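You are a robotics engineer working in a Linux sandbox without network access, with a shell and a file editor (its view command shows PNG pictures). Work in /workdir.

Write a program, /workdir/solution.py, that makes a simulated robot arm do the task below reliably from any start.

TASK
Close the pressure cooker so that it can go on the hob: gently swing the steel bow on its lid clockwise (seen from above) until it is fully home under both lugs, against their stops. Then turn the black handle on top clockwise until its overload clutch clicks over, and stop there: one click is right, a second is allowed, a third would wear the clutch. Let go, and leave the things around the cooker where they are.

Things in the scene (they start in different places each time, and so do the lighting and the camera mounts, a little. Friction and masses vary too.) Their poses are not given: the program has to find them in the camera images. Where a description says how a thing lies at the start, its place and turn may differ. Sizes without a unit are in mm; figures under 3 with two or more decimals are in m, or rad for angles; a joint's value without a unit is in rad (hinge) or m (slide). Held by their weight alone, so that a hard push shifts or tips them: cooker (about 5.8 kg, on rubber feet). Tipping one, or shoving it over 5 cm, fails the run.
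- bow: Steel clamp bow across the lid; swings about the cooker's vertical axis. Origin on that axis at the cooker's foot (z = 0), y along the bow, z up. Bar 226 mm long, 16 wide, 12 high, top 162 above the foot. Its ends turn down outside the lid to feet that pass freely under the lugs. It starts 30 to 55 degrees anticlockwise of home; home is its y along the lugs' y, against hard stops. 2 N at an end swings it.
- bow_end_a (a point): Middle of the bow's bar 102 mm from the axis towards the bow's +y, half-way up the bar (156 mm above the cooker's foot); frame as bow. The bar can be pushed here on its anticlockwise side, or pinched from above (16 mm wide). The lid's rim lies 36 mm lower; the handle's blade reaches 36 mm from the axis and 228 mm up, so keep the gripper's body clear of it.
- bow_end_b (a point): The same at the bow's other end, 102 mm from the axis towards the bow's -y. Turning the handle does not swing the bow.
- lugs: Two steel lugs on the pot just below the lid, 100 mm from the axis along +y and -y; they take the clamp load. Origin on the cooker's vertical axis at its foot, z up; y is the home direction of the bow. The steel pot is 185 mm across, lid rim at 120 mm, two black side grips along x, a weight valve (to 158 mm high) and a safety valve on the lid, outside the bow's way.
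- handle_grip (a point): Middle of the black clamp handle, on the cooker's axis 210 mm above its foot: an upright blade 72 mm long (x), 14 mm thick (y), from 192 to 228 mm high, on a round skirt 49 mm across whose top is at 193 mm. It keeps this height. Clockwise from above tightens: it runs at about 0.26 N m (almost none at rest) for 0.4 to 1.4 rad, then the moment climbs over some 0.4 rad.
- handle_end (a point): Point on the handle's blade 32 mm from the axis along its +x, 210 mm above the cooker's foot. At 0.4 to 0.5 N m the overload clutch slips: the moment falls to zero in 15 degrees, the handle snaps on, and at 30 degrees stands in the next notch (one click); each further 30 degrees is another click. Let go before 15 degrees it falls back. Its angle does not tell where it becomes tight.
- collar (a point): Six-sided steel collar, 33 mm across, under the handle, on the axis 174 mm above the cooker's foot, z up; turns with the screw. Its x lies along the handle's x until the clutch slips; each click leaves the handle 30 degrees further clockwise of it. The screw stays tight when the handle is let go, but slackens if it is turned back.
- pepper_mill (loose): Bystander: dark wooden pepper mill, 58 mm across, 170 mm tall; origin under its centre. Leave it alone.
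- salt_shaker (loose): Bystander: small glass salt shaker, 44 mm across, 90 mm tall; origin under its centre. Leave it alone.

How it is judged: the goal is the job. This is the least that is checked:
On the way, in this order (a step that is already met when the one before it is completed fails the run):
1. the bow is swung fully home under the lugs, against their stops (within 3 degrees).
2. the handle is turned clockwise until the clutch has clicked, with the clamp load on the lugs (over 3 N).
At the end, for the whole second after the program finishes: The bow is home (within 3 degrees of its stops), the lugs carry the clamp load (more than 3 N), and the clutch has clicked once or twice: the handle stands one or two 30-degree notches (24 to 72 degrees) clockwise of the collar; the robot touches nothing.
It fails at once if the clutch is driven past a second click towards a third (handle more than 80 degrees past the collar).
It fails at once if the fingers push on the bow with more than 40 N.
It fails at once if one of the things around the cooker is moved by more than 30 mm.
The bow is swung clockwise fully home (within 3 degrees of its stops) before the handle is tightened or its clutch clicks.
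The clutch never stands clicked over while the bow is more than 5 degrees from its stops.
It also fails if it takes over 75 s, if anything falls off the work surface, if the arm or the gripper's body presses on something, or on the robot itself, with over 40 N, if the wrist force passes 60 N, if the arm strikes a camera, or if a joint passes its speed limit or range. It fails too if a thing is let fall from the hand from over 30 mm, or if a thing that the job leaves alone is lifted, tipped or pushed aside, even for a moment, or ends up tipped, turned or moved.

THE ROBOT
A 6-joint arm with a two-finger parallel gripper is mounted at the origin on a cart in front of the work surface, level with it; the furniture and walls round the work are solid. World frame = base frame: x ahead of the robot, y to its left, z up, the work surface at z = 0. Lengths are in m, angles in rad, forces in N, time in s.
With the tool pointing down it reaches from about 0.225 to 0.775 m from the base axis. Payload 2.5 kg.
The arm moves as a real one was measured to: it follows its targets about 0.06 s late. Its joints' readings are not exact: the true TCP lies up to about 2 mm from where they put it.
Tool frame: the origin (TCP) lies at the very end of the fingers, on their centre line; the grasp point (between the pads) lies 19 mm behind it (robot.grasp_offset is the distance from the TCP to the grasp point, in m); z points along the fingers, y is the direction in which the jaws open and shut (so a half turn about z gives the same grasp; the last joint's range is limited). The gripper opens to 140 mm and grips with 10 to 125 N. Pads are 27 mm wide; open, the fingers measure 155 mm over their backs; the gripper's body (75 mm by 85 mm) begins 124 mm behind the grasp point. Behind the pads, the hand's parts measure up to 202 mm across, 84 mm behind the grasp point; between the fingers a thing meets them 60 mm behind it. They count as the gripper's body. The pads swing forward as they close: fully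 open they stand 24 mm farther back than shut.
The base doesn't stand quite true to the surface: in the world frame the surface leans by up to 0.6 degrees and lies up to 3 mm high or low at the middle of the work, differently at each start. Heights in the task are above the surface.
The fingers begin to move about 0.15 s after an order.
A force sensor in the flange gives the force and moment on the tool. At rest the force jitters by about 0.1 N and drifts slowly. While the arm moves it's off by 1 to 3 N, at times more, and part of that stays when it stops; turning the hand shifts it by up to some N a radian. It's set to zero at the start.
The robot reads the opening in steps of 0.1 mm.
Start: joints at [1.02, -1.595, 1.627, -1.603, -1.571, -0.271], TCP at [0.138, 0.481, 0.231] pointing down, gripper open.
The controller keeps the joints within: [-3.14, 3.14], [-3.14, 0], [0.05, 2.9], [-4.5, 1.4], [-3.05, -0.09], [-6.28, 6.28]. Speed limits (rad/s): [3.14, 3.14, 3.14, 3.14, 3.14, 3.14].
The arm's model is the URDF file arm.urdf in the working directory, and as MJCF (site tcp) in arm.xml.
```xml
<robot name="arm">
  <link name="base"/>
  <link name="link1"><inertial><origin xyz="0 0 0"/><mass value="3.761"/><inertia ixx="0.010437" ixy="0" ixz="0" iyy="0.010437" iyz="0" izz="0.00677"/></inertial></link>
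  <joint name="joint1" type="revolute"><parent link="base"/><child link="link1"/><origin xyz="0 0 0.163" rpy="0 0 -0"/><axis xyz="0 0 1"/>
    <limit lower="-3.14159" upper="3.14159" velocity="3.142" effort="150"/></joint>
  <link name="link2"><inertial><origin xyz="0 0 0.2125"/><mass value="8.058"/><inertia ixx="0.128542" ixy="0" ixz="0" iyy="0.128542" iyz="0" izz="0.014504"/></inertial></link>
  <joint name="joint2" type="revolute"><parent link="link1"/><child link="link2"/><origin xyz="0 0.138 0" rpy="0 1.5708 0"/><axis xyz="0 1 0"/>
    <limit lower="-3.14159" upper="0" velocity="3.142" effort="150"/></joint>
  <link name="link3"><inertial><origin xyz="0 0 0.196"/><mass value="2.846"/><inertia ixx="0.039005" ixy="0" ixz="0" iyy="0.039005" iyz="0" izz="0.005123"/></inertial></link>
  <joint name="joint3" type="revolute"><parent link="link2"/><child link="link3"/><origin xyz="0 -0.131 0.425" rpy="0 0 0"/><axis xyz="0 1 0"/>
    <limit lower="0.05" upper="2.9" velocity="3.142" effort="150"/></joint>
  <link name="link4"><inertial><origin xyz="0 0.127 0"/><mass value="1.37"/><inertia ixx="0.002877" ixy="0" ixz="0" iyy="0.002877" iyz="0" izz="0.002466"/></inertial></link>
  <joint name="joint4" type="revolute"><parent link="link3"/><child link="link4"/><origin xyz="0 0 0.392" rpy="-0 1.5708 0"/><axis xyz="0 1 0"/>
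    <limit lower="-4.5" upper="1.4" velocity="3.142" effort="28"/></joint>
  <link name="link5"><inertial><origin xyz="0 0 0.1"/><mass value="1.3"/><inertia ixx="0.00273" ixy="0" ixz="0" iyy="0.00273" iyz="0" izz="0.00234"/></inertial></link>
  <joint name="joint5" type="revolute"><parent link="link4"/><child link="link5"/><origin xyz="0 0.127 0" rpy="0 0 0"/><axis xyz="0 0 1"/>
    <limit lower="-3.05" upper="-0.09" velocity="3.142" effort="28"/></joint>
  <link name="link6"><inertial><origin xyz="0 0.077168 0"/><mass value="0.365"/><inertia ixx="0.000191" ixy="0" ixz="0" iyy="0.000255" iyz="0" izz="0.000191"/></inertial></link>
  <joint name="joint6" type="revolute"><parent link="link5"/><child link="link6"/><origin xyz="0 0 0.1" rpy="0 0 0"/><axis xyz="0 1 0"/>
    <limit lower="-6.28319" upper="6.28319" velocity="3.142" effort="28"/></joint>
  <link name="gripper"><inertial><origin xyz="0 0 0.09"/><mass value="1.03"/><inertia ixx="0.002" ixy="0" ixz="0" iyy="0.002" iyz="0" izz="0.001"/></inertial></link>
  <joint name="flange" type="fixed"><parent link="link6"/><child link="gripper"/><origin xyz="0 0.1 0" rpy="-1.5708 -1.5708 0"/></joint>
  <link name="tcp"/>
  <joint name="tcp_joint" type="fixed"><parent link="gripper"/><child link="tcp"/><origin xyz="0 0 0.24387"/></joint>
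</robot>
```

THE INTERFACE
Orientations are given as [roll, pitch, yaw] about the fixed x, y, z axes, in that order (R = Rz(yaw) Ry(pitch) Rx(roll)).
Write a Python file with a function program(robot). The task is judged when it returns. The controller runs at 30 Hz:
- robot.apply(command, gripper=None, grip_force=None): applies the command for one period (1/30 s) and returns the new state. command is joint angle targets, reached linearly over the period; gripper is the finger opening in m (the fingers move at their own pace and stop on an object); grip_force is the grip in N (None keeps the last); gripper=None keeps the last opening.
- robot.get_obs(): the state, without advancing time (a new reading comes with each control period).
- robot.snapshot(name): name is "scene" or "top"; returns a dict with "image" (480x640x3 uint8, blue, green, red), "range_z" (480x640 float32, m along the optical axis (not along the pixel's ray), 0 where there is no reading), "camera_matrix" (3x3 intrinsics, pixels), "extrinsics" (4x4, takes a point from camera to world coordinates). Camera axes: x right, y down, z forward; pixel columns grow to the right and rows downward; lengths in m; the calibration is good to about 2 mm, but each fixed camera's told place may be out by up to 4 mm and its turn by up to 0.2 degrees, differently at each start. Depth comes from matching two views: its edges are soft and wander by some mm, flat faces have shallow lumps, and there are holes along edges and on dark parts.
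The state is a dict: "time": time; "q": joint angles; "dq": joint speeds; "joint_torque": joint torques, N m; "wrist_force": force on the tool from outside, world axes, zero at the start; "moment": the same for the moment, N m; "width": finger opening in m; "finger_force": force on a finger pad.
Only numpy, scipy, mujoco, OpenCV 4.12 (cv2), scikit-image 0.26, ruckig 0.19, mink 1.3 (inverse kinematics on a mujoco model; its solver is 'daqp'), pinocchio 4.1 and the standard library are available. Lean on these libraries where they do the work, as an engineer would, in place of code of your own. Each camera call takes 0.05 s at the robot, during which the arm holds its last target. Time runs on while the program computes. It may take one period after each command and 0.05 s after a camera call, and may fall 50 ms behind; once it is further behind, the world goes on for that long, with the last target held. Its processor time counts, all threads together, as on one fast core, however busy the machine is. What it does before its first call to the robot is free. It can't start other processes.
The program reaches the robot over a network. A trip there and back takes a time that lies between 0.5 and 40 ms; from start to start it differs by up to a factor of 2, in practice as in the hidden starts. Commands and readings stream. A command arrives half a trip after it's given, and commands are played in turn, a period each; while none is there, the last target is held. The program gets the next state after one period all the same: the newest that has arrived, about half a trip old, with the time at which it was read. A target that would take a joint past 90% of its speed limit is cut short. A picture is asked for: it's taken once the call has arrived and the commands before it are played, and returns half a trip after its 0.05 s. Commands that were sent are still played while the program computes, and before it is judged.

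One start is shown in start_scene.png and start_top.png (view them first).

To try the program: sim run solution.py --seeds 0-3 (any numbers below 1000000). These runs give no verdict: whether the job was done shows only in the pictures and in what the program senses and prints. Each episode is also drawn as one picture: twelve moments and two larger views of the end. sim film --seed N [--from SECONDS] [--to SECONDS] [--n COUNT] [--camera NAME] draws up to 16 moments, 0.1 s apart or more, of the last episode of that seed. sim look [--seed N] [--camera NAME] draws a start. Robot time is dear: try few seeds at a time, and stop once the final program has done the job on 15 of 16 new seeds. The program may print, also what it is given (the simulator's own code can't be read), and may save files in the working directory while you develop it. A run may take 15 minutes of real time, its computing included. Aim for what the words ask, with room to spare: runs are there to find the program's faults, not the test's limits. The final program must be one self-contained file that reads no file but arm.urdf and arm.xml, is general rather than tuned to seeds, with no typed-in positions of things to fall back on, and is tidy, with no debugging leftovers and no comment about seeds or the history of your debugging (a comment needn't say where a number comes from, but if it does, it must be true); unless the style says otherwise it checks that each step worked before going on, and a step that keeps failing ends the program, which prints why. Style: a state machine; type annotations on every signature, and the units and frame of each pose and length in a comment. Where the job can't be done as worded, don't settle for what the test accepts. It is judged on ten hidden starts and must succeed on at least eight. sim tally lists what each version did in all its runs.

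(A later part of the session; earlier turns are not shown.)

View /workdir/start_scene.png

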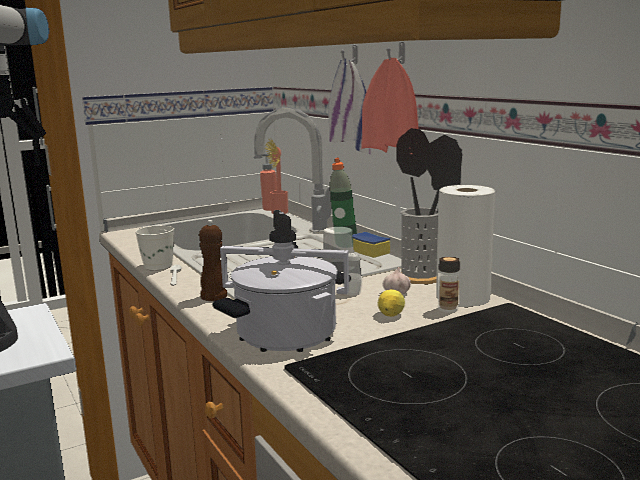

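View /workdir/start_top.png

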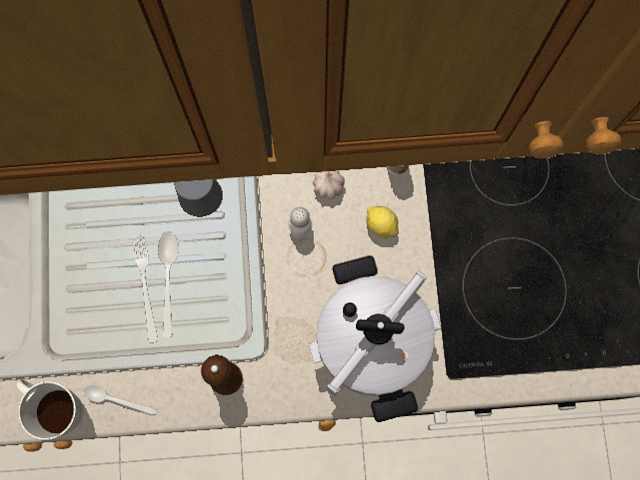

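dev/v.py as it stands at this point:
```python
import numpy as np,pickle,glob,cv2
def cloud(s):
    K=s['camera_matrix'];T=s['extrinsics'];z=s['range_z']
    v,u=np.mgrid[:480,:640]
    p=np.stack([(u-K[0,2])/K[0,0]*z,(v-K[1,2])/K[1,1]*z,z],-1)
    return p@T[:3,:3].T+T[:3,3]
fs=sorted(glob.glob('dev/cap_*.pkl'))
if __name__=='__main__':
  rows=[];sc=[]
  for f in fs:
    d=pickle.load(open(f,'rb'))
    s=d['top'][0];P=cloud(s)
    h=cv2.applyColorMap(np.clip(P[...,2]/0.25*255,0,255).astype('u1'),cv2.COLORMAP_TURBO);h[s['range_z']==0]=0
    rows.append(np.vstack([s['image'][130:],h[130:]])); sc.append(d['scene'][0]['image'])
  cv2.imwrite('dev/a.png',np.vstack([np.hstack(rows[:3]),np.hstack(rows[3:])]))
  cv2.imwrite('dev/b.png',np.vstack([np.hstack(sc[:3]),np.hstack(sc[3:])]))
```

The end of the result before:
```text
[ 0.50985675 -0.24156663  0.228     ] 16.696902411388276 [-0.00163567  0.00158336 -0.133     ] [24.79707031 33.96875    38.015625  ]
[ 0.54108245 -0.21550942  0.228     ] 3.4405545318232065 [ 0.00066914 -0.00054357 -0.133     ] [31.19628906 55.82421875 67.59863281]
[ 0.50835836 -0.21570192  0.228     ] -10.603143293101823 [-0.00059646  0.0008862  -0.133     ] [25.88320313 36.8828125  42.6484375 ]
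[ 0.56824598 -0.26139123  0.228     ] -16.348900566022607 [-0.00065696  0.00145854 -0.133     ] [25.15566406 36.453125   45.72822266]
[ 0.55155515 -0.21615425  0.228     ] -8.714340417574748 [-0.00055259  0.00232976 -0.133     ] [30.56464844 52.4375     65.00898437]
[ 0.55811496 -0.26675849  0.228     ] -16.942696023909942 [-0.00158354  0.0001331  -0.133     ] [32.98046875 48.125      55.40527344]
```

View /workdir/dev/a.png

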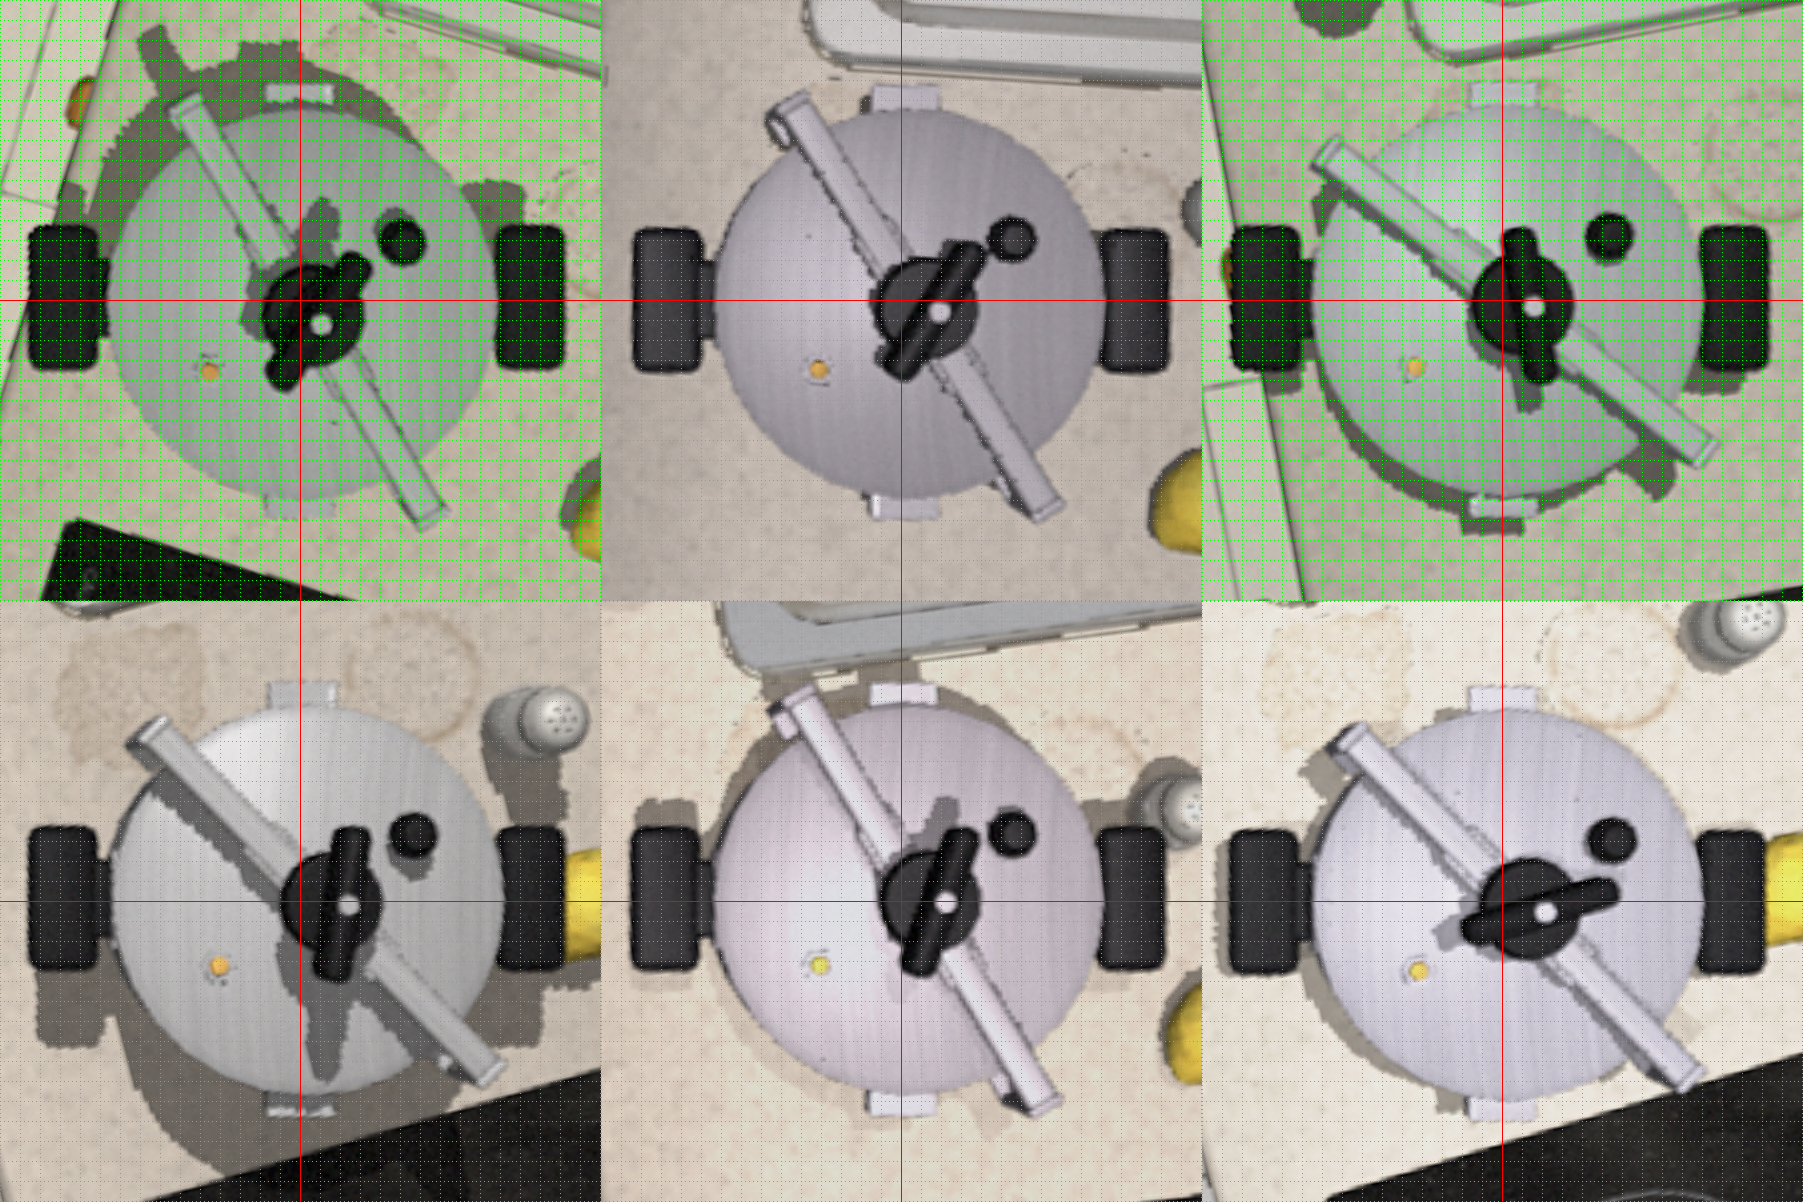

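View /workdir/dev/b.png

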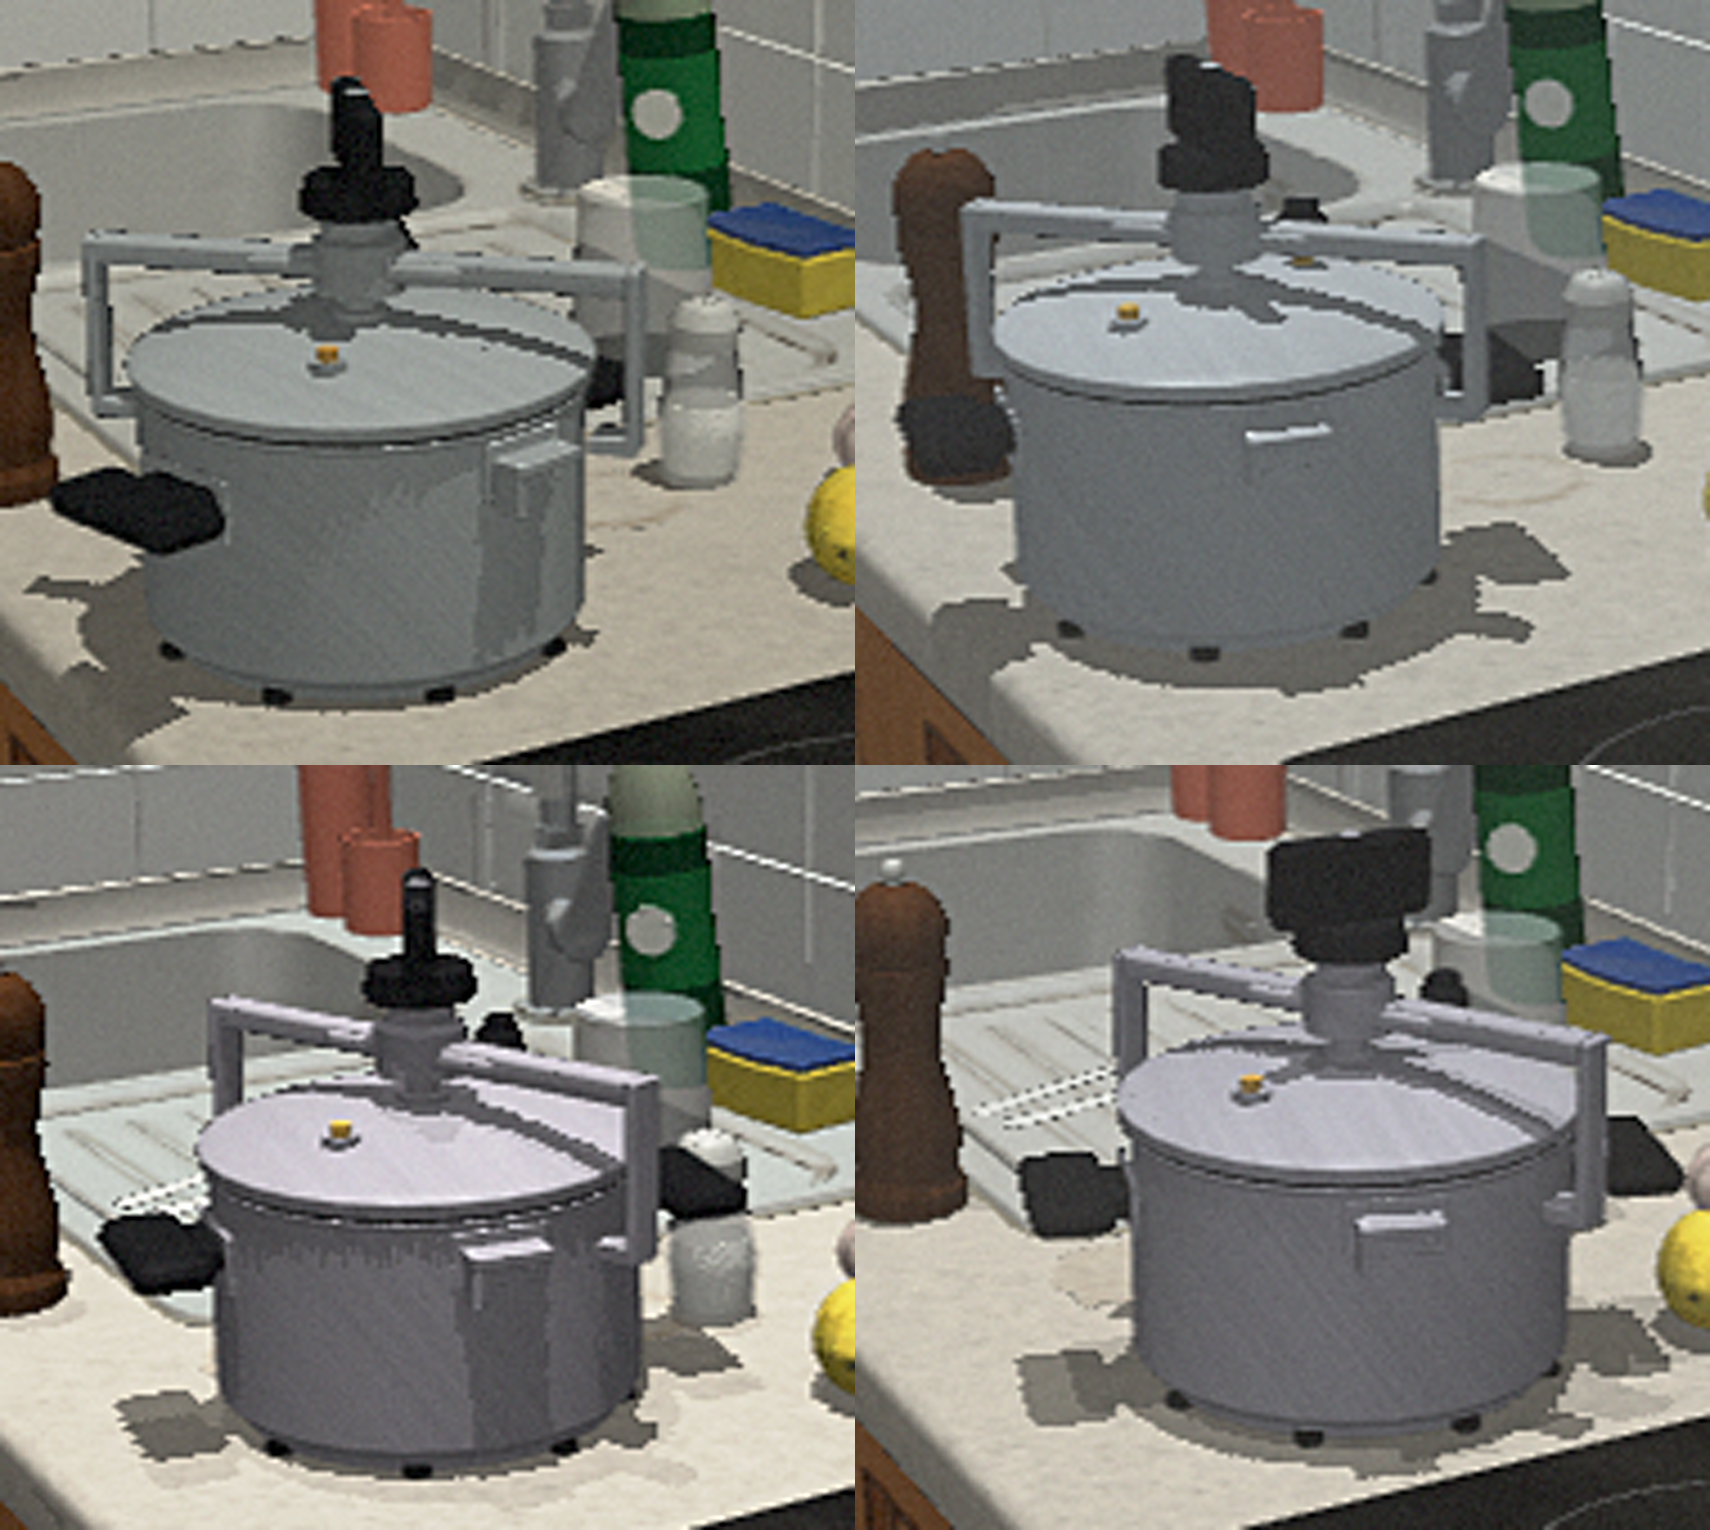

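```bash
cd /workdir; cat > solution.py <<'E'
"""Close the pressure cooker: swing the bow home, then turn the handle until its clutch clicks once.

The top camera finds the cooker; the wrist's force sensor feels the bow's stops and the click.
Units are m, rad, N, N m and s. Positions are in the world (base) frame unless a comment says
otherwise, heights are above the work surface, and angles run anticlockwise, seen from above,
from the world's x axis.
"""
from __future__ import annotations

from collections import Counter, deque
from dataclasses import dataclass, replace
from enum import Enum, auto
from typing import Any, Callable

import cv2
import mink
import mujoco
import numpy as np
import ruckig
from scipy import ndimage
from scipy.spatial.transform import Rotation

DT = 1 / 30  # s, control period

# The cooker: m, heights above its foot, radii from its axis.
LID_RADIUS = 0.0925
LID_HEIGHTS = (0.100, 0.175)  # band in which the depth camera sees the lid and the bow
BAR_TOP = 0.162
BAR_HALF_WIDTH = 0.008
BLADE_MIDDLE = 0.210
BLADE_TOP = 0.228
BLADE_THICKNESS = 0.014
SIDE_GRIP_HEIGHT = 0.090  # measured in the top camera's pictures, as are the next two
SIDE_GRIP_RADII = (0.108, 0.128)
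SIDE_GRIP_HALF_WIDTH = 0.036
NOTCH = np.radians(30)  # rad, turn of the handle per click

# Free motion.
TRAVEL_HEIGHT = 0.255  # m, TCP height that clears the handle and the things around the cooker
TRAVEL_SPEED = 0.45  # m/s
NEAR_SPEED = 0.08  # m/s, close to the cooker
BUMP_FORCE = 12.0  # N, ends a descent

# Swinging the bow.
PUSH_RADIUS = 0.098  # m from the axis
PUSH_HEIGHT = 0.143  # m, TCP height: below the bar, above the lid
PUSH_OFFSET = 0.017  # m, from the bar's centre line to the TCP while the fingers touch it
PUSH_LEAN = 0.15  # rad, keeps the wrist away from the wall cabinet
PUSH_MARGIN = 0.16  # rad about the axis, allows for the camera's and the arm's errors
SWING_RATE = 0.30  # rad/s
SEAT_RATE = 0.08  # rad/s, near the stops
SEAT_FORCE = 8.0  # N, shows that the bow is against its stops
HOME_TOLERANCE = np.radians(3)

# Turning the handle.
GRASP_HEIGHT = 0.202  # m, TCP height: just above the handle's skirt
GRASP_OPENING = 0.055  # m
GRASP_FORCE = 70.0  # N
TURN_RATE = 0.35  # rad/s
MAX_TURN = 2.7  # rad
YIELD_GAIN = 0.0004  # m/s per N, with which the hand gives way sideways
YIELD_LIMIT = 0.015  # m

MAX_ATTEMPTS = 2


class StepFailed(Exception):
    """A step did not work; the text says why."""


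def direction(angle: float) -> np.ndarray:
    """Horizontal unit vector (x, y) at the angle."""
    return np.array([np.cos(angle), np.sin(angle)])


def nearest_half_turn(angle: float, reference: float) -> float:
    """The angle, changed by whole half turns to lie as near to the reference as it can."""
    return reference + (angle - reference + np.pi / 2) % np.pi - np.pi / 2


# ---------------------------------------------------------------- seeing


@dataclass(frozen=True)
class Cooker:
    axis: np.ndarray  # m, world x, y
    home: float  # rad, direction of the lug on the left as the robot sees it
    bow: float  # rad, direction of the bow's end that belongs under that lug
    blade: float  # rad, direction of the handle's blade, up to a half turn


class TopView:
    """The mean of a few pictures from the top camera, looked up by world position."""

    def __init__(self, robot: Any) -> None:
        shots = [robot.snapshot("top") for _ in range(3)]
        self.intrinsics = shots[0]["camera_matrix"]
        self.rotation = shots[0]["extrinsics"][:3, :3]  # camera to world
        self.origin = shots[0]["extrinsics"][:3, 3]  # m, world
        value = np.mean([shot["image"].max(axis=2) for shot in shots], axis=0)
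        self.brightness = np.log(value + 10)  # differences do not depend on the lighting
        ranges = np.array([shot["range_z"] for shot in shots])
        readings = (ranges > 0).sum(axis=0)
        depth = ranges.sum(axis=0) / np.maximum(readings, 1)
        depth = depth[tuple(ndimage.distance_transform_edt(
            readings == 0, return_distances=False, return_indices=True))]
        rows, columns = np.indices(depth.shape)
        rays = np.dstack([columns, rows, np.ones_like(rows)]) @ np.linalg.inv(self.intrinsics).T
        self.height = self.origin[2] + depth * (rays @ self.rotation[2])  # m, world z per pixel

    def sample(self, layer: np.ndarray, xy: np.ndarray, z: float) -> np.ndarray:
        """The layer's values at the pixels that show the world points xy (..., 2) at height z."""
        points = np.concatenate([xy, np.full_like(xy[..., :1], z)], axis=-1)
        pixels = (points - self.origin) @ self.rotation @ self.intrinsics.T
        row_column = np.stack([pixels[..., 1], pixels[..., 0]]) / pixels[..., 2]
        return ndimage.map_coordinates(layer, row_column, order=1, mode="nearest")

    def spokes(self, layer: np.ndarray, axis: np.ndarray, z: float, angles: np.ndarray,
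               radii: tuple[float, float], offsets: list[float]) -> np.ndarray:
        """The layer along lines beside a diameter through the axis, at height z.

        The lines span the radii (m) on both sides of the axis and lie the offsets (m) to the
        diameter's left. The result's indices are [angle, offset, place along the line].
        """
        half = np.linspace(*radii, 16)
        local = np.concatenate([-half, half]) + 1j * np.array(offsets)[:, None]
        turned = local * np.exp(1j * angles)[:, None, None]
        return self.sample(layer, axis + np.stack([turned.real, turned.imag], axis=-1), z)


def square_grid(centre: np.ndarray, half_size: float, step: float) -> np.ndarray:
    """World x, y (m) of a square grid about the centre, shaped (n, n, 2)."""
    ticks = np.arange(-half_size, half_size + step / 2, step)
    return centre + np.dstack(np.meshgrid(ticks, ticks))


def spot_response(layer: np.ndarray, step: float, radius: float,
                  ring: tuple[float, float]) -> np.ndarray:
    """Mean over a disc less the mean over a ring round it; step is the cell size (all m)."""
    cells = int(ring[1] / step)
    distance = step * np.hypot(*np.mgrid[-cells:cells + 1, -cells:cells + 1])
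    inner, outer = distance <= radius, (distance >= ring[0]) & (distance <= ring[1])
    return cv2.filter2D(layer, -1, inner / inner.sum() - outer / outer.sum())


def peak(candidates: np.ndarray, scores: np.ndarray, least: float, what: str) -> np.ndarray:
    """The candidate with the best score, which must reach the least score."""
    if scores.max() < least:
        raise StepFailed(f"cannot see {what} (score {scores.max():.3f}, {least} needed)")
    return candidates[np.unravel_index(scores.argmax(), scores.shape)]


def find_axis(view: TopView) -> np.ndarray:
    """World x, y (m) of the cooker's axis: the lid by its height, then the handle's steel cap."""
    grid = square_grid(np.zeros(2), 0.8, 0.004)  # all that the arm can reach
    height = view.sample(view.height, grid, 0.125)
    lid = ((height > LID_HEIGHTS[0]) & (height < LID_HEIGHTS[1])).astype(float)
    rough = peak(grid, spot_response(lid, 0.004, LID_RADIUS, (0.1, 0.125)), 0.55, "the lid")

    grid = square_grid(rough, 0.035, 0.0005)
    cap = spot_response(view.sample(view.brightness, grid, BLADE_TOP), 0.0005, 0.0045,
                        (0.006, 0.013))
    cap[np.linalg.norm(grid - rough, axis=-1) > 0.018] = 0
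    return peak(grid, cap, 0.6, "the cap on the handle")


def find_dark_bar(view: TopView, axis: np.ndarray, z: float, radii: tuple[float, float],
                  half_width: float, what: str) -> float:
    """Direction (rad, up to a half turn) of a black part that shows on both sides of the axis."""
    angles = np.radians(np.arange(0, 180, 0.25))

    def brightness(offsets: np.ndarray) -> np.ndarray:
        lines = view.spokes(view.brightness, axis, z, angles, radii, [*offsets, *-offsets])
        return lines.mean(axis=(1, 2))

    outside = brightness(half_width + np.linspace(0.001, 0.007, 4))
    inside = brightness(half_width - np.linspace(0.001, 0.007, 4))
    contrast = ndimage.gaussian_filter1d(outside - inside, 4, mode="wrap")
    return float(peak(angles, contrast, 0.35, what))


def find_bow(view: TopView, axis: np.ndarray, home: float) -> float:
    """Direction (rad) of the bow: a ridge in the depth picture, refined on the bar's edges."""
    angles = home + np.radians(np.arange(-20, 75, 0.5))
    left, middle, right = view.spokes(view.height, axis, BAR_TOP, angles, (0.065, 0.105),
                                      [0.016, 0, -0.016]).mean(axis=2).T
    rough = peak(angles, middle - np.maximum(left, right), 0.006, "the bow")

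    angles = rough + np.radians(np.arange(-5, 5, 0.1))
    offsets = np.arange(-0.012, 0.0121, 0.001)
    lines = view.spokes(view.brightness, axis, BAR_TOP, angles, (0.050, 0.108), list(offsets))
    # The mean of each half of the bar is sharpest across the lines when they run along it.
    edges = np.diff(lines, axis=1)
    sharpness = (edges.mean(axis=2) ** 2).sum(axis=1)
    return float(angles[ndimage.gaussian_filter1d(sharpness, 3).argmax()])


def find_cooker(robot: Any) -> Cooker:
    """Measure the cooker with the top camera; the arm must be out of the way."""
    view = TopView(robot)
    axis = find_axis(view)
    side_grips = find_dark_bar(view, axis, SIDE_GRIP_HEIGHT, SIDE_GRIP_RADII,
                               SIDE_GRIP_HALF_WIDTH, "the side grips")
    # The end that swings to the left lug comes from the robot's side, clear of the wall cabinet.
    home = nearest_half_turn(side_grips + np.pi / 2, np.pi / 2)
    blade = find_dark_bar(view, axis, BLADE_MIDDLE, (0.028, 0.034), BLADE_THICKNESS / 2 + 0.001,
                          "the handle's blade")
    return Cooker(axis, home, find_bow(view, axis, home), blade)


# ---------------------------------------------------------------- moving


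@dataclass(frozen=True)
class Pose:
    """The hand, pointing down."""

    xy: np.ndarray  # m, world x, y of the TCP
    z: float  # m, world z of the TCP
    jaws: float  # rad, direction in which the jaws open; not wrapped
    lean: float = 0.0  # rad, tilt of the wrist towards the world's -x

    def vector(self) -> list[float]:
        return [*self.xy, self.z, self.jaws, self.lean]

    def transform(self) -> mink.SE3:
        """Tool frame to world frame."""
        turn = Rotation.from_euler("yzy", [np.pi, self.jaws - np.pi / 2, -self.lean])
        return mink.SE3.from_rotation_and_translation(
            mink.SO3.from_matrix(turn.as_matrix()), np.array([*self.xy, self.z]))


class Arm:
    """Streams hand poses to the robot and keeps its latest readings."""

    def __init__(self, robot: Any) -> None:
        self.robot = robot
        self.state = robot.get_obs()
        self.kinematics = mink.Configuration(mujoco.MjModel.from_xml_path("arm.xml"))
        self.kinematics.update(self.state["q"])
        self.task = mink.FrameTask("tcp", "site", position_cost=1.0, orientation_cost=0.3)
        tcp = self.kinematics.get_transform_frame_to_world("tcp", "site").as_matrix()
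        self.pose = Pose(tcp[:2, 3], tcp[2, 3], np.arctan2(tcp[1, 1], tcp[0, 1]))  # last target
        self.zero = np.zeros(6)  # N and N m, world axes
        self.readings: deque[np.ndarray] = deque(maxlen=8)

    def step(self, pose: Pose, opening: float | None = None, grip: float | None = None) -> None:
        """Command the pose, and the opening (m) and grip (N) if given, for one period."""
        self.task.set_target(pose.transform())
        for _ in range(3):
            velocity = mink.solve_ik(self.kinematics, [self.task], DT, "daqp", damping=1e-6)
            self.kinematics.integrate_inplace(velocity, DT)
        if np.linalg.norm(self.task.compute_error(self.kinematics)) > 0.002:
            raise StepFailed("the hand cannot reach its target")
        self.pose = pose
        self.state = self.robot.apply(self.kinematics.q, gripper=opening, grip_force=grip)
        self.readings.append(np.concatenate([self.state["wrist_force"], self.state["moment"]]))

    def hold(self, seconds: float, opening: float | None = None, grip: float | None = None) -> None:
        for _ in range(round(seconds / DT)):
            self.step(self.pose, opening, grip)

    def tare(self) -> None:
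        """Come to rest and take the force sensor's reading as its zero."""
        self.hold(0.5)
        self.zero = np.mean(self.readings, axis=0)

    def wrench(self, periods: int = 2) -> np.ndarray:
        """Force (N) and moment (N m) on the tool, world axes, as the mean of the last readings."""
        return np.mean(list(self.readings)[-periods:], axis=0) - self.zero

    def move(self, goal: Pose, speed: float, force_limit: float = np.inf) -> None:
        """Move in a straight line at up to speed (m/s); a force over the limit (N) is a failure."""
        request = ruckig.InputParameter(5)
        request.current_position, request.target_position = self.pose.vector(), goal.vector()
        request.max_velocity = [speed] * 3 + [1.2, 0.5]
        request.max_acceleration = [0.8] * 3 + [3.0, 1.5]
        request.max_jerk = [5.0] * 3 + [15.0, 10.0]
        request.synchronization = ruckig.Synchronization.Phase
        path = ruckig.Trajectory(5)
        ruckig.Ruckig(5).calculate(request, path)
        for time in np.arange(DT, path.duration + DT, DT):
            x, y, z, jaws, lean = path.at_time(min(time, path.duration))[0]
            self.step(Pose(np.array([x, y]), z, jaws, lean))
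            if np.linalg.norm(self.wrench()[:3]) > force_limit:
                raise StepFailed("the hand met something on its way down")

    def rise(self) -> None:
        self.move(replace(self.pose, z=TRAVEL_HEIGHT), 2 * NEAR_SPEED)

    def approach(self, goal: Pose, opening: float) -> None:
        """Travel to above the goal with the opening (m), then come down on it gently."""
        self.step(self.pose, opening, 20.0)
        self.move(replace(goal, z=TRAVEL_HEIGHT), TRAVEL_SPEED)
        self.tare()
        self.move(goal, NEAR_SPEED, BUMP_FORCE)
        self.tare()


# ---------------------------------------------------------------- the job


class State(Enum):
    FIND_COOKER = auto()
    SWING_BOW = auto()
    CHECK_BOW = auto()
    GRASP_HANDLE = auto()
    TURN_HANDLE = auto()
    LET_GO = auto()
    DONE = auto()


class Job:
    """The state machine. Each state's method returns the next state or raises StepFailed."""

    cooker: Cooker

    def __init__(self, robot: Any) -> None:
        self.robot = robot
        self.arm = Arm(robot)
        self.lookout = replace(self.arm.pose, z=TRAVEL_HEIGHT)  # leaves the camera's view free

    def report(self, text: str) -> None:
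        print(f"{self.arm.state['time']:5.1f} s  {text}")

    def look(self) -> None:
        self.cooker = find_cooker(self.robot)
        c = self.cooker
        self.report(f"axis {c.axis.round(4)}, home {np.degrees(c.home):.1f}, bow {np.degrees(c.bow - c.home):.1f} deg from home, blade {np.degrees(c.blade):.1f}")

    def withdraw(self) -> None:
        self.arm.rise()
        self.arm.move(self.lookout, TRAVEL_SPEED)

    def find_cooker(self) -> State:
        self.look()
        self.arm.rise()
        return State.SWING_BOW

    def swing_bow(self) -> State:
        arm, cooker = self.arm, self.cooker
        angle = cooker.bow + PUSH_MARGIN
        jaws_offset = nearest_half_turn(angle + np.pi / 2, arm.pose.jaws) - angle

        def pushing(bow: float) -> Pose:
            xy = (cooker.axis + PUSH_RADIUS * direction(bow)
                  + PUSH_OFFSET * direction(bow + np.pi / 2))
            return Pose(xy, PUSH_HEIGHT, bow + jaws_offset, PUSH_LEAN)

        arm.approach(pushing(angle), 0.0)
        rate = 0.0
        while True:
            push = arm.wrench()[:2] @ direction(angle + np.pi / 2)
            if push > SEAT_FORCE:
                break
            if angle < cooker.home - PUSH_MARGIN:
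                raise StepFailed("felt no stop")
            wanted = SWING_RATE if angle > cooker.home + PUSH_MARGIN else SEAT_RATE
            rate += np.clip(wanted - rate, -1.0 * DT, 1.0 * DT)
            angle -= rate * DT
            arm.step(pushing(angle))
        arm.hold(0.3)
        self.report(f"stop at {np.degrees(angle - cooker.home):.1f} deg, {arm.wrench().round(2)}")
        arm.move(pushing(angle + 0.08), 0.03)
        self.withdraw()
        return State.CHECK_BOW

    def check_bow(self) -> State:
        self.look()
        return State.GRASP_HANDLE

    def give_way(self, centre: np.ndarray) -> np.ndarray:
        xy = self.arm.pose.xy + YIELD_GAIN * DT * self.arm.wrench()[:2]
        if np.linalg.norm(xy - centre) > YIELD_LIMIT:
            raise StepFailed("pulled off")
        return xy

    def grasp_handle(self) -> State:
        arm, cooker = self.arm, self.cooker
        jaws = nearest_half_turn(cooker.blade + np.pi / 2, arm.pose.jaws)
        arm.approach(Pose(cooker.axis, GRASP_HEIGHT, jaws), GRASP_OPENING)
        for opening in np.arange(GRASP_OPENING, 0.008, -0.015 * DT):
            arm.step(replace(arm.pose, xy=self.give_way(cooker.axis)), opening, 20.0)
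        for _ in range(30):
            arm.step(replace(arm.pose, xy=self.give_way(cooker.axis)), 0.0, GRASP_FORCE)
        self.report(f"grasp width {arm.state['width']:.4f} {arm.state['finger_force']:.1f} {arm.wrench().round(2)} {arm.pose.xy - cooker.axis}")
        return State.TURN_HANDLE

    def turn_handle(self) -> State:
        arm = self.arm
        start = arm.pose.jaws
        top, top_at = 0.0, 0.0
        goal = MAX_TURN
        while (turned := start - arm.pose.jaws) < goal:
            arm.step(replace(arm.pose, xy=self.give_way(self.cooker.axis), jaws=arm.pose.jaws - TURN_RATE * DT))
            moment = arm.wrench(3)[5]
            if goal == MAX_TURN:
                if moment > top:
                    top, top_at = moment, turned
                if top > 0.33 and moment < 0.1:
                    goal = turned + 0.26 + 0.45
                    self.report(f"top {top:.2f} at {top_at:.2f}, now {turned:.2f}")
        arm.hold(0.5)
        return State.LET_GO

    def let_go(self) -> State:
        self.arm.hold(1.0, GRASP_OPENING)
        self.withdraw()
        self.look()
        return State.DONE

    def run(self) -> None:
        steps = {State.FIND_COOKER: self.find_cooker, State.SWING_BOW: self.swing_bow, State.CHECK_BOW: self.check_bow,
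                 State.GRASP_HANDLE: self.grasp_handle, State.TURN_HANDLE: self.turn_handle, State.LET_GO: self.let_go}
        state = State.FIND_COOKER
        while state is not State.DONE:
            self.report(state.name)
            state = steps[state]()


def program(robot: Any) -> None:
    Job(robot).run()
E
cat > dev/tp.py <<'E'
import sys,time;sys.path[:0]=['dev','.']
from v import *
import solution as S
pk=S.peak
def peak(c,s,l,w): print('   ',w,round(s.max(),3),end=';');return pk(c,s,l,w) if 'bow' not in w else (print(np.degrees(pk(c,s,l,w)).round(1)) or pk(c,s,l,w))
S.peak=peak
class R:
    def __init__(s,l):s.l=list(l)
    def snapshot(s,n):return s.l.pop()
tiles=[]
for f in (sys.argv[1:] or fs):
    d=pickle.load(open(f,'rb'));t=time.time()
    c=S.find_cooker(R(d['top']));print(f,c.axis,np.degrees([c.home,c.bow,c.bow-c.home,c.blade]).round(1),round(time.time()-t,2))
    s=d['top'][0]
    def pr(xy,z):
        T=s['extrinsics'];p=s['camera_matrix']@((np.r_[xy,z]-T[:3,3])@T[:3,:3]);return p[:2]/p[2]
    o=pr(c.axis,.16).astype(int)-100;im=cv2.resize(np.pad(s['image'],((0,50),(0,0),(0,0)))[o[1]:o[1]+200,o[0]:o[0]+200],None,fx=3,fy=3,interpolation=cv2.INTER_CUBIC)
    for a,z,L,w,col in[(c.bow,.162,.113,.008,(0,0,255)),(c.blade,.228,.036,.007,(0,255,0)),(c.home+np.pi/2,.09,.134,.036,(255,0,0))]:
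        pts=[(pr(c.axis+i*L*S.direction(a)+j*w*S.direction(a+np.pi/2),z)-o)*3+1 for i,j in[(1,1),(1,-1),(-1,-1),(-1,1)]]
        cv2.polylines(im,[np.round(np.array(pts)*16).astype('i4')],True,col,1,cv2.LINE_AA,4)
    tiles.append(im)
while len(tiles)%3:tiles.append(0*im)
cv2.imwrite('dev/a.png',np.vstack([np.hstack(tiles[i:i+3]) for i in range(0,len(tiles),3)]))
E
python3 dev/tp.py
```

View /workdir/dev/a.png

```text
    the lid 0.85;    the cap on the handle 1.55;    the side grips 1.09;    the handle's blade 1.464;    the bow 0.063;136.8
dev/cap_1799216011375.pkl [ 0.51   -0.2415] [106.8 137.4  30.6  72. ] 0.35
    the lid 0.85;    the cap on the handle 1.367;    the side grips 0.941;    the handle's blade 1.17;    the bow 0.061;125.2
dev/cap_1799216011814.pkl [ 0.541 -0.216] [ 93.2 125.4  32.2  61. ] 0.22
    the lid 0.856;    the cap on the handle 1.534;    the side grips 0.962;    the handle's blade 1.37;    the bow 0.068;129.0
dev/cap_1799216012206.pkl [ 0.5085 -0.216 ] [ 79.5 130.8  51.3  88.5] 0.2
    the lid 0.838;    the cap on the handle 1.547;    the side grips 0.85;    the handle's blade 1.297;    the bow 0.06;118.0
dev/cap_1799216015932.pkl [ 0.568  -0.2615] [ 73.5 118.2  44.7  64.8] 0.2
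    the lid 0.84;    the cap on the handle 1.618;    the side grips 0.86;    the handle's blade 1.41;    the bow 0.044;111.2
dev/cap_1799216025953.pkl [ 0.552 -0.216] [ 81.2 112.2  31.   62. ] 0.2
    the lid 0.846;    the cap on the handle 1.578;    the side grips 1.2;    the handle's blade 1.371;    the bow 0.054;116.5
dev/cap_1799216026700.pkl [ 0.5585 -0.267 ] [ 73.  117.6  44.6 179.2] 0.22
```

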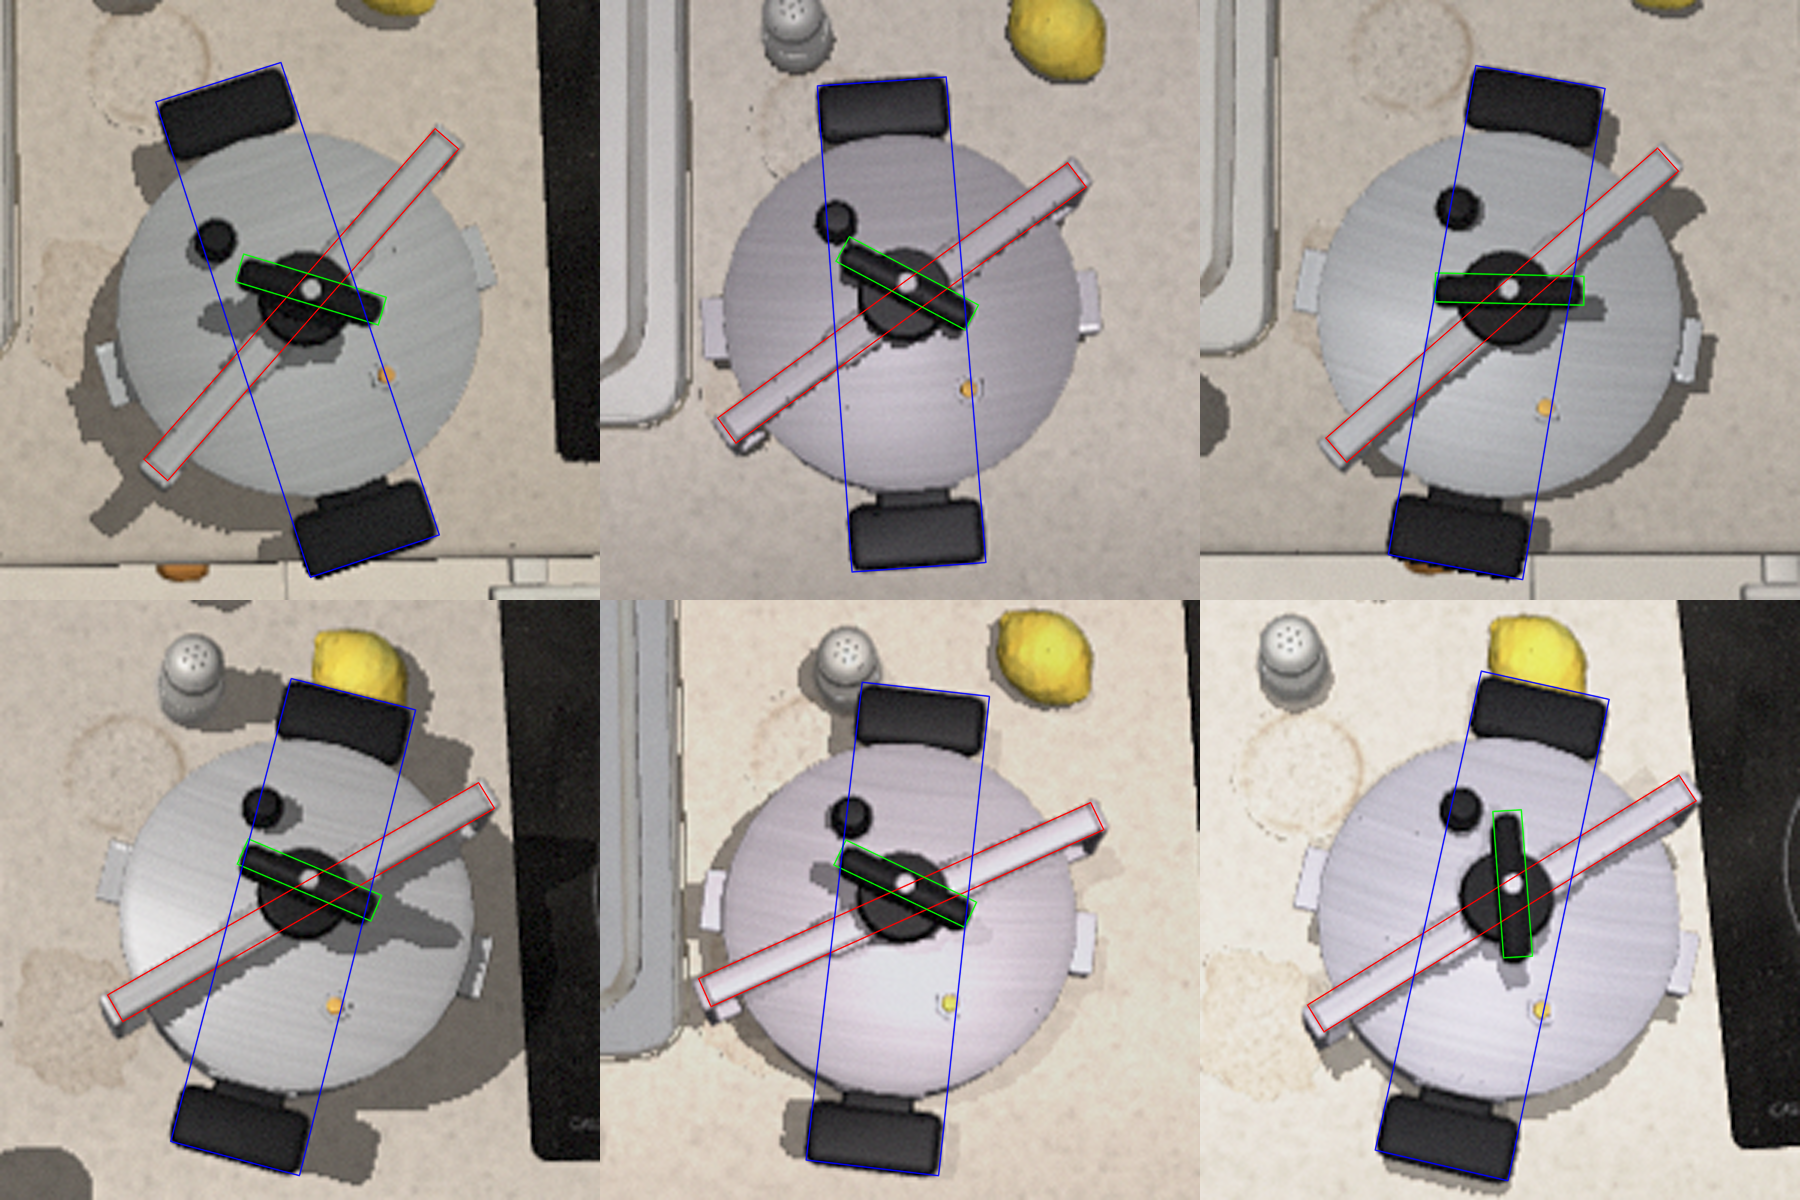

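```bash
cd /workdir; cat > dev/log.py <<'E'
import numpy as np,pickle,time,sys
sys.path.insert(0,'/workdir')
import solution as S
class W:
    def __init__(s,r): s.r=r;s.log=[];s.shots=[];s.grasp_offset=r.grasp_offset
    def get_obs(s): return s.r.get_obs()
    def snapshot(s,n):
        x=s.r.snapshot(n);s.shots.append(x);return x
    def apply(s,q,gripper=None,grip_force=None):
        o=s.r.apply(q,gripper=gripper,grip_force=grip_force);s.log.append((np.array(q),o));return o
def program(robot):
    w=W(robot)
    try: S.program(w)
    finally:
        sc=robot.snapshot('scene')
        n='/workdir/dev/log_%d.pkl'%(time.time()*1000);print(n)
        pickle.dump(dict(log=w.log,top=w.shots[-3:],shots=w.shots,scene=sc),open(n,'wb'))
E
python3 -c "import matplotlib; print(matplotlib.__version__)"; sim run dev/log.py --seeds 3; ls pics
```

```text
seed 3: ran (36.44 s, 0.51 s of it while the program computed)
  peaks (forces smoothed over 0.04 s; joint_speed as a share of its limit): {'wrist_N': 16.34, 'joint_speed': 0.75}
  printed:
      0.0 s  FIND_COOKER
      0.0 s  axis [ 0.541 -0.216], home 93.2, bow 32.2 deg from home, blade 61.0
      1.0 s  SWING_BOW
     10.4 s  stop at -2.7 deg, [-13.65   2.01   6.88   0.78   4.4    0.25]
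     14.1 s  CHECK_BOW
     14.1 s  axis [ 0.541 -0.216], home 93.2, bow 0.1 deg from home, blade 61.0
     14.1 s  GRASP_HANDLE
     22.9 s  grasp width 0.0107 69.5 [-0.25  0.42  3.52 -0.02  0.01  0.04] [-0.0014782   0.00086188]
     22.9 s  TURN_HANDLE
     27.7 s  top 0.43 at 1.52, now 1.67
     30.2 s  LET_GO
     34.7 s  axis [ 0.541 -0.216], home 93.2, bow 0.1 deg from home, blade 107.5
    /workdir/dev/log_1799216386729.pkl
seed 3 drawn, picture: /workdir/pics/film_7_3.png
1 run
film_7_3.png
Traceback (most recent call last):
  File "<string>", line 1, in <module>
    import matplotlib; print(matplotlib.__version__)
    ^^^^^^^^^^^^^^^^^
ModuleNotFoundError: No module named 'matplotlib'
```

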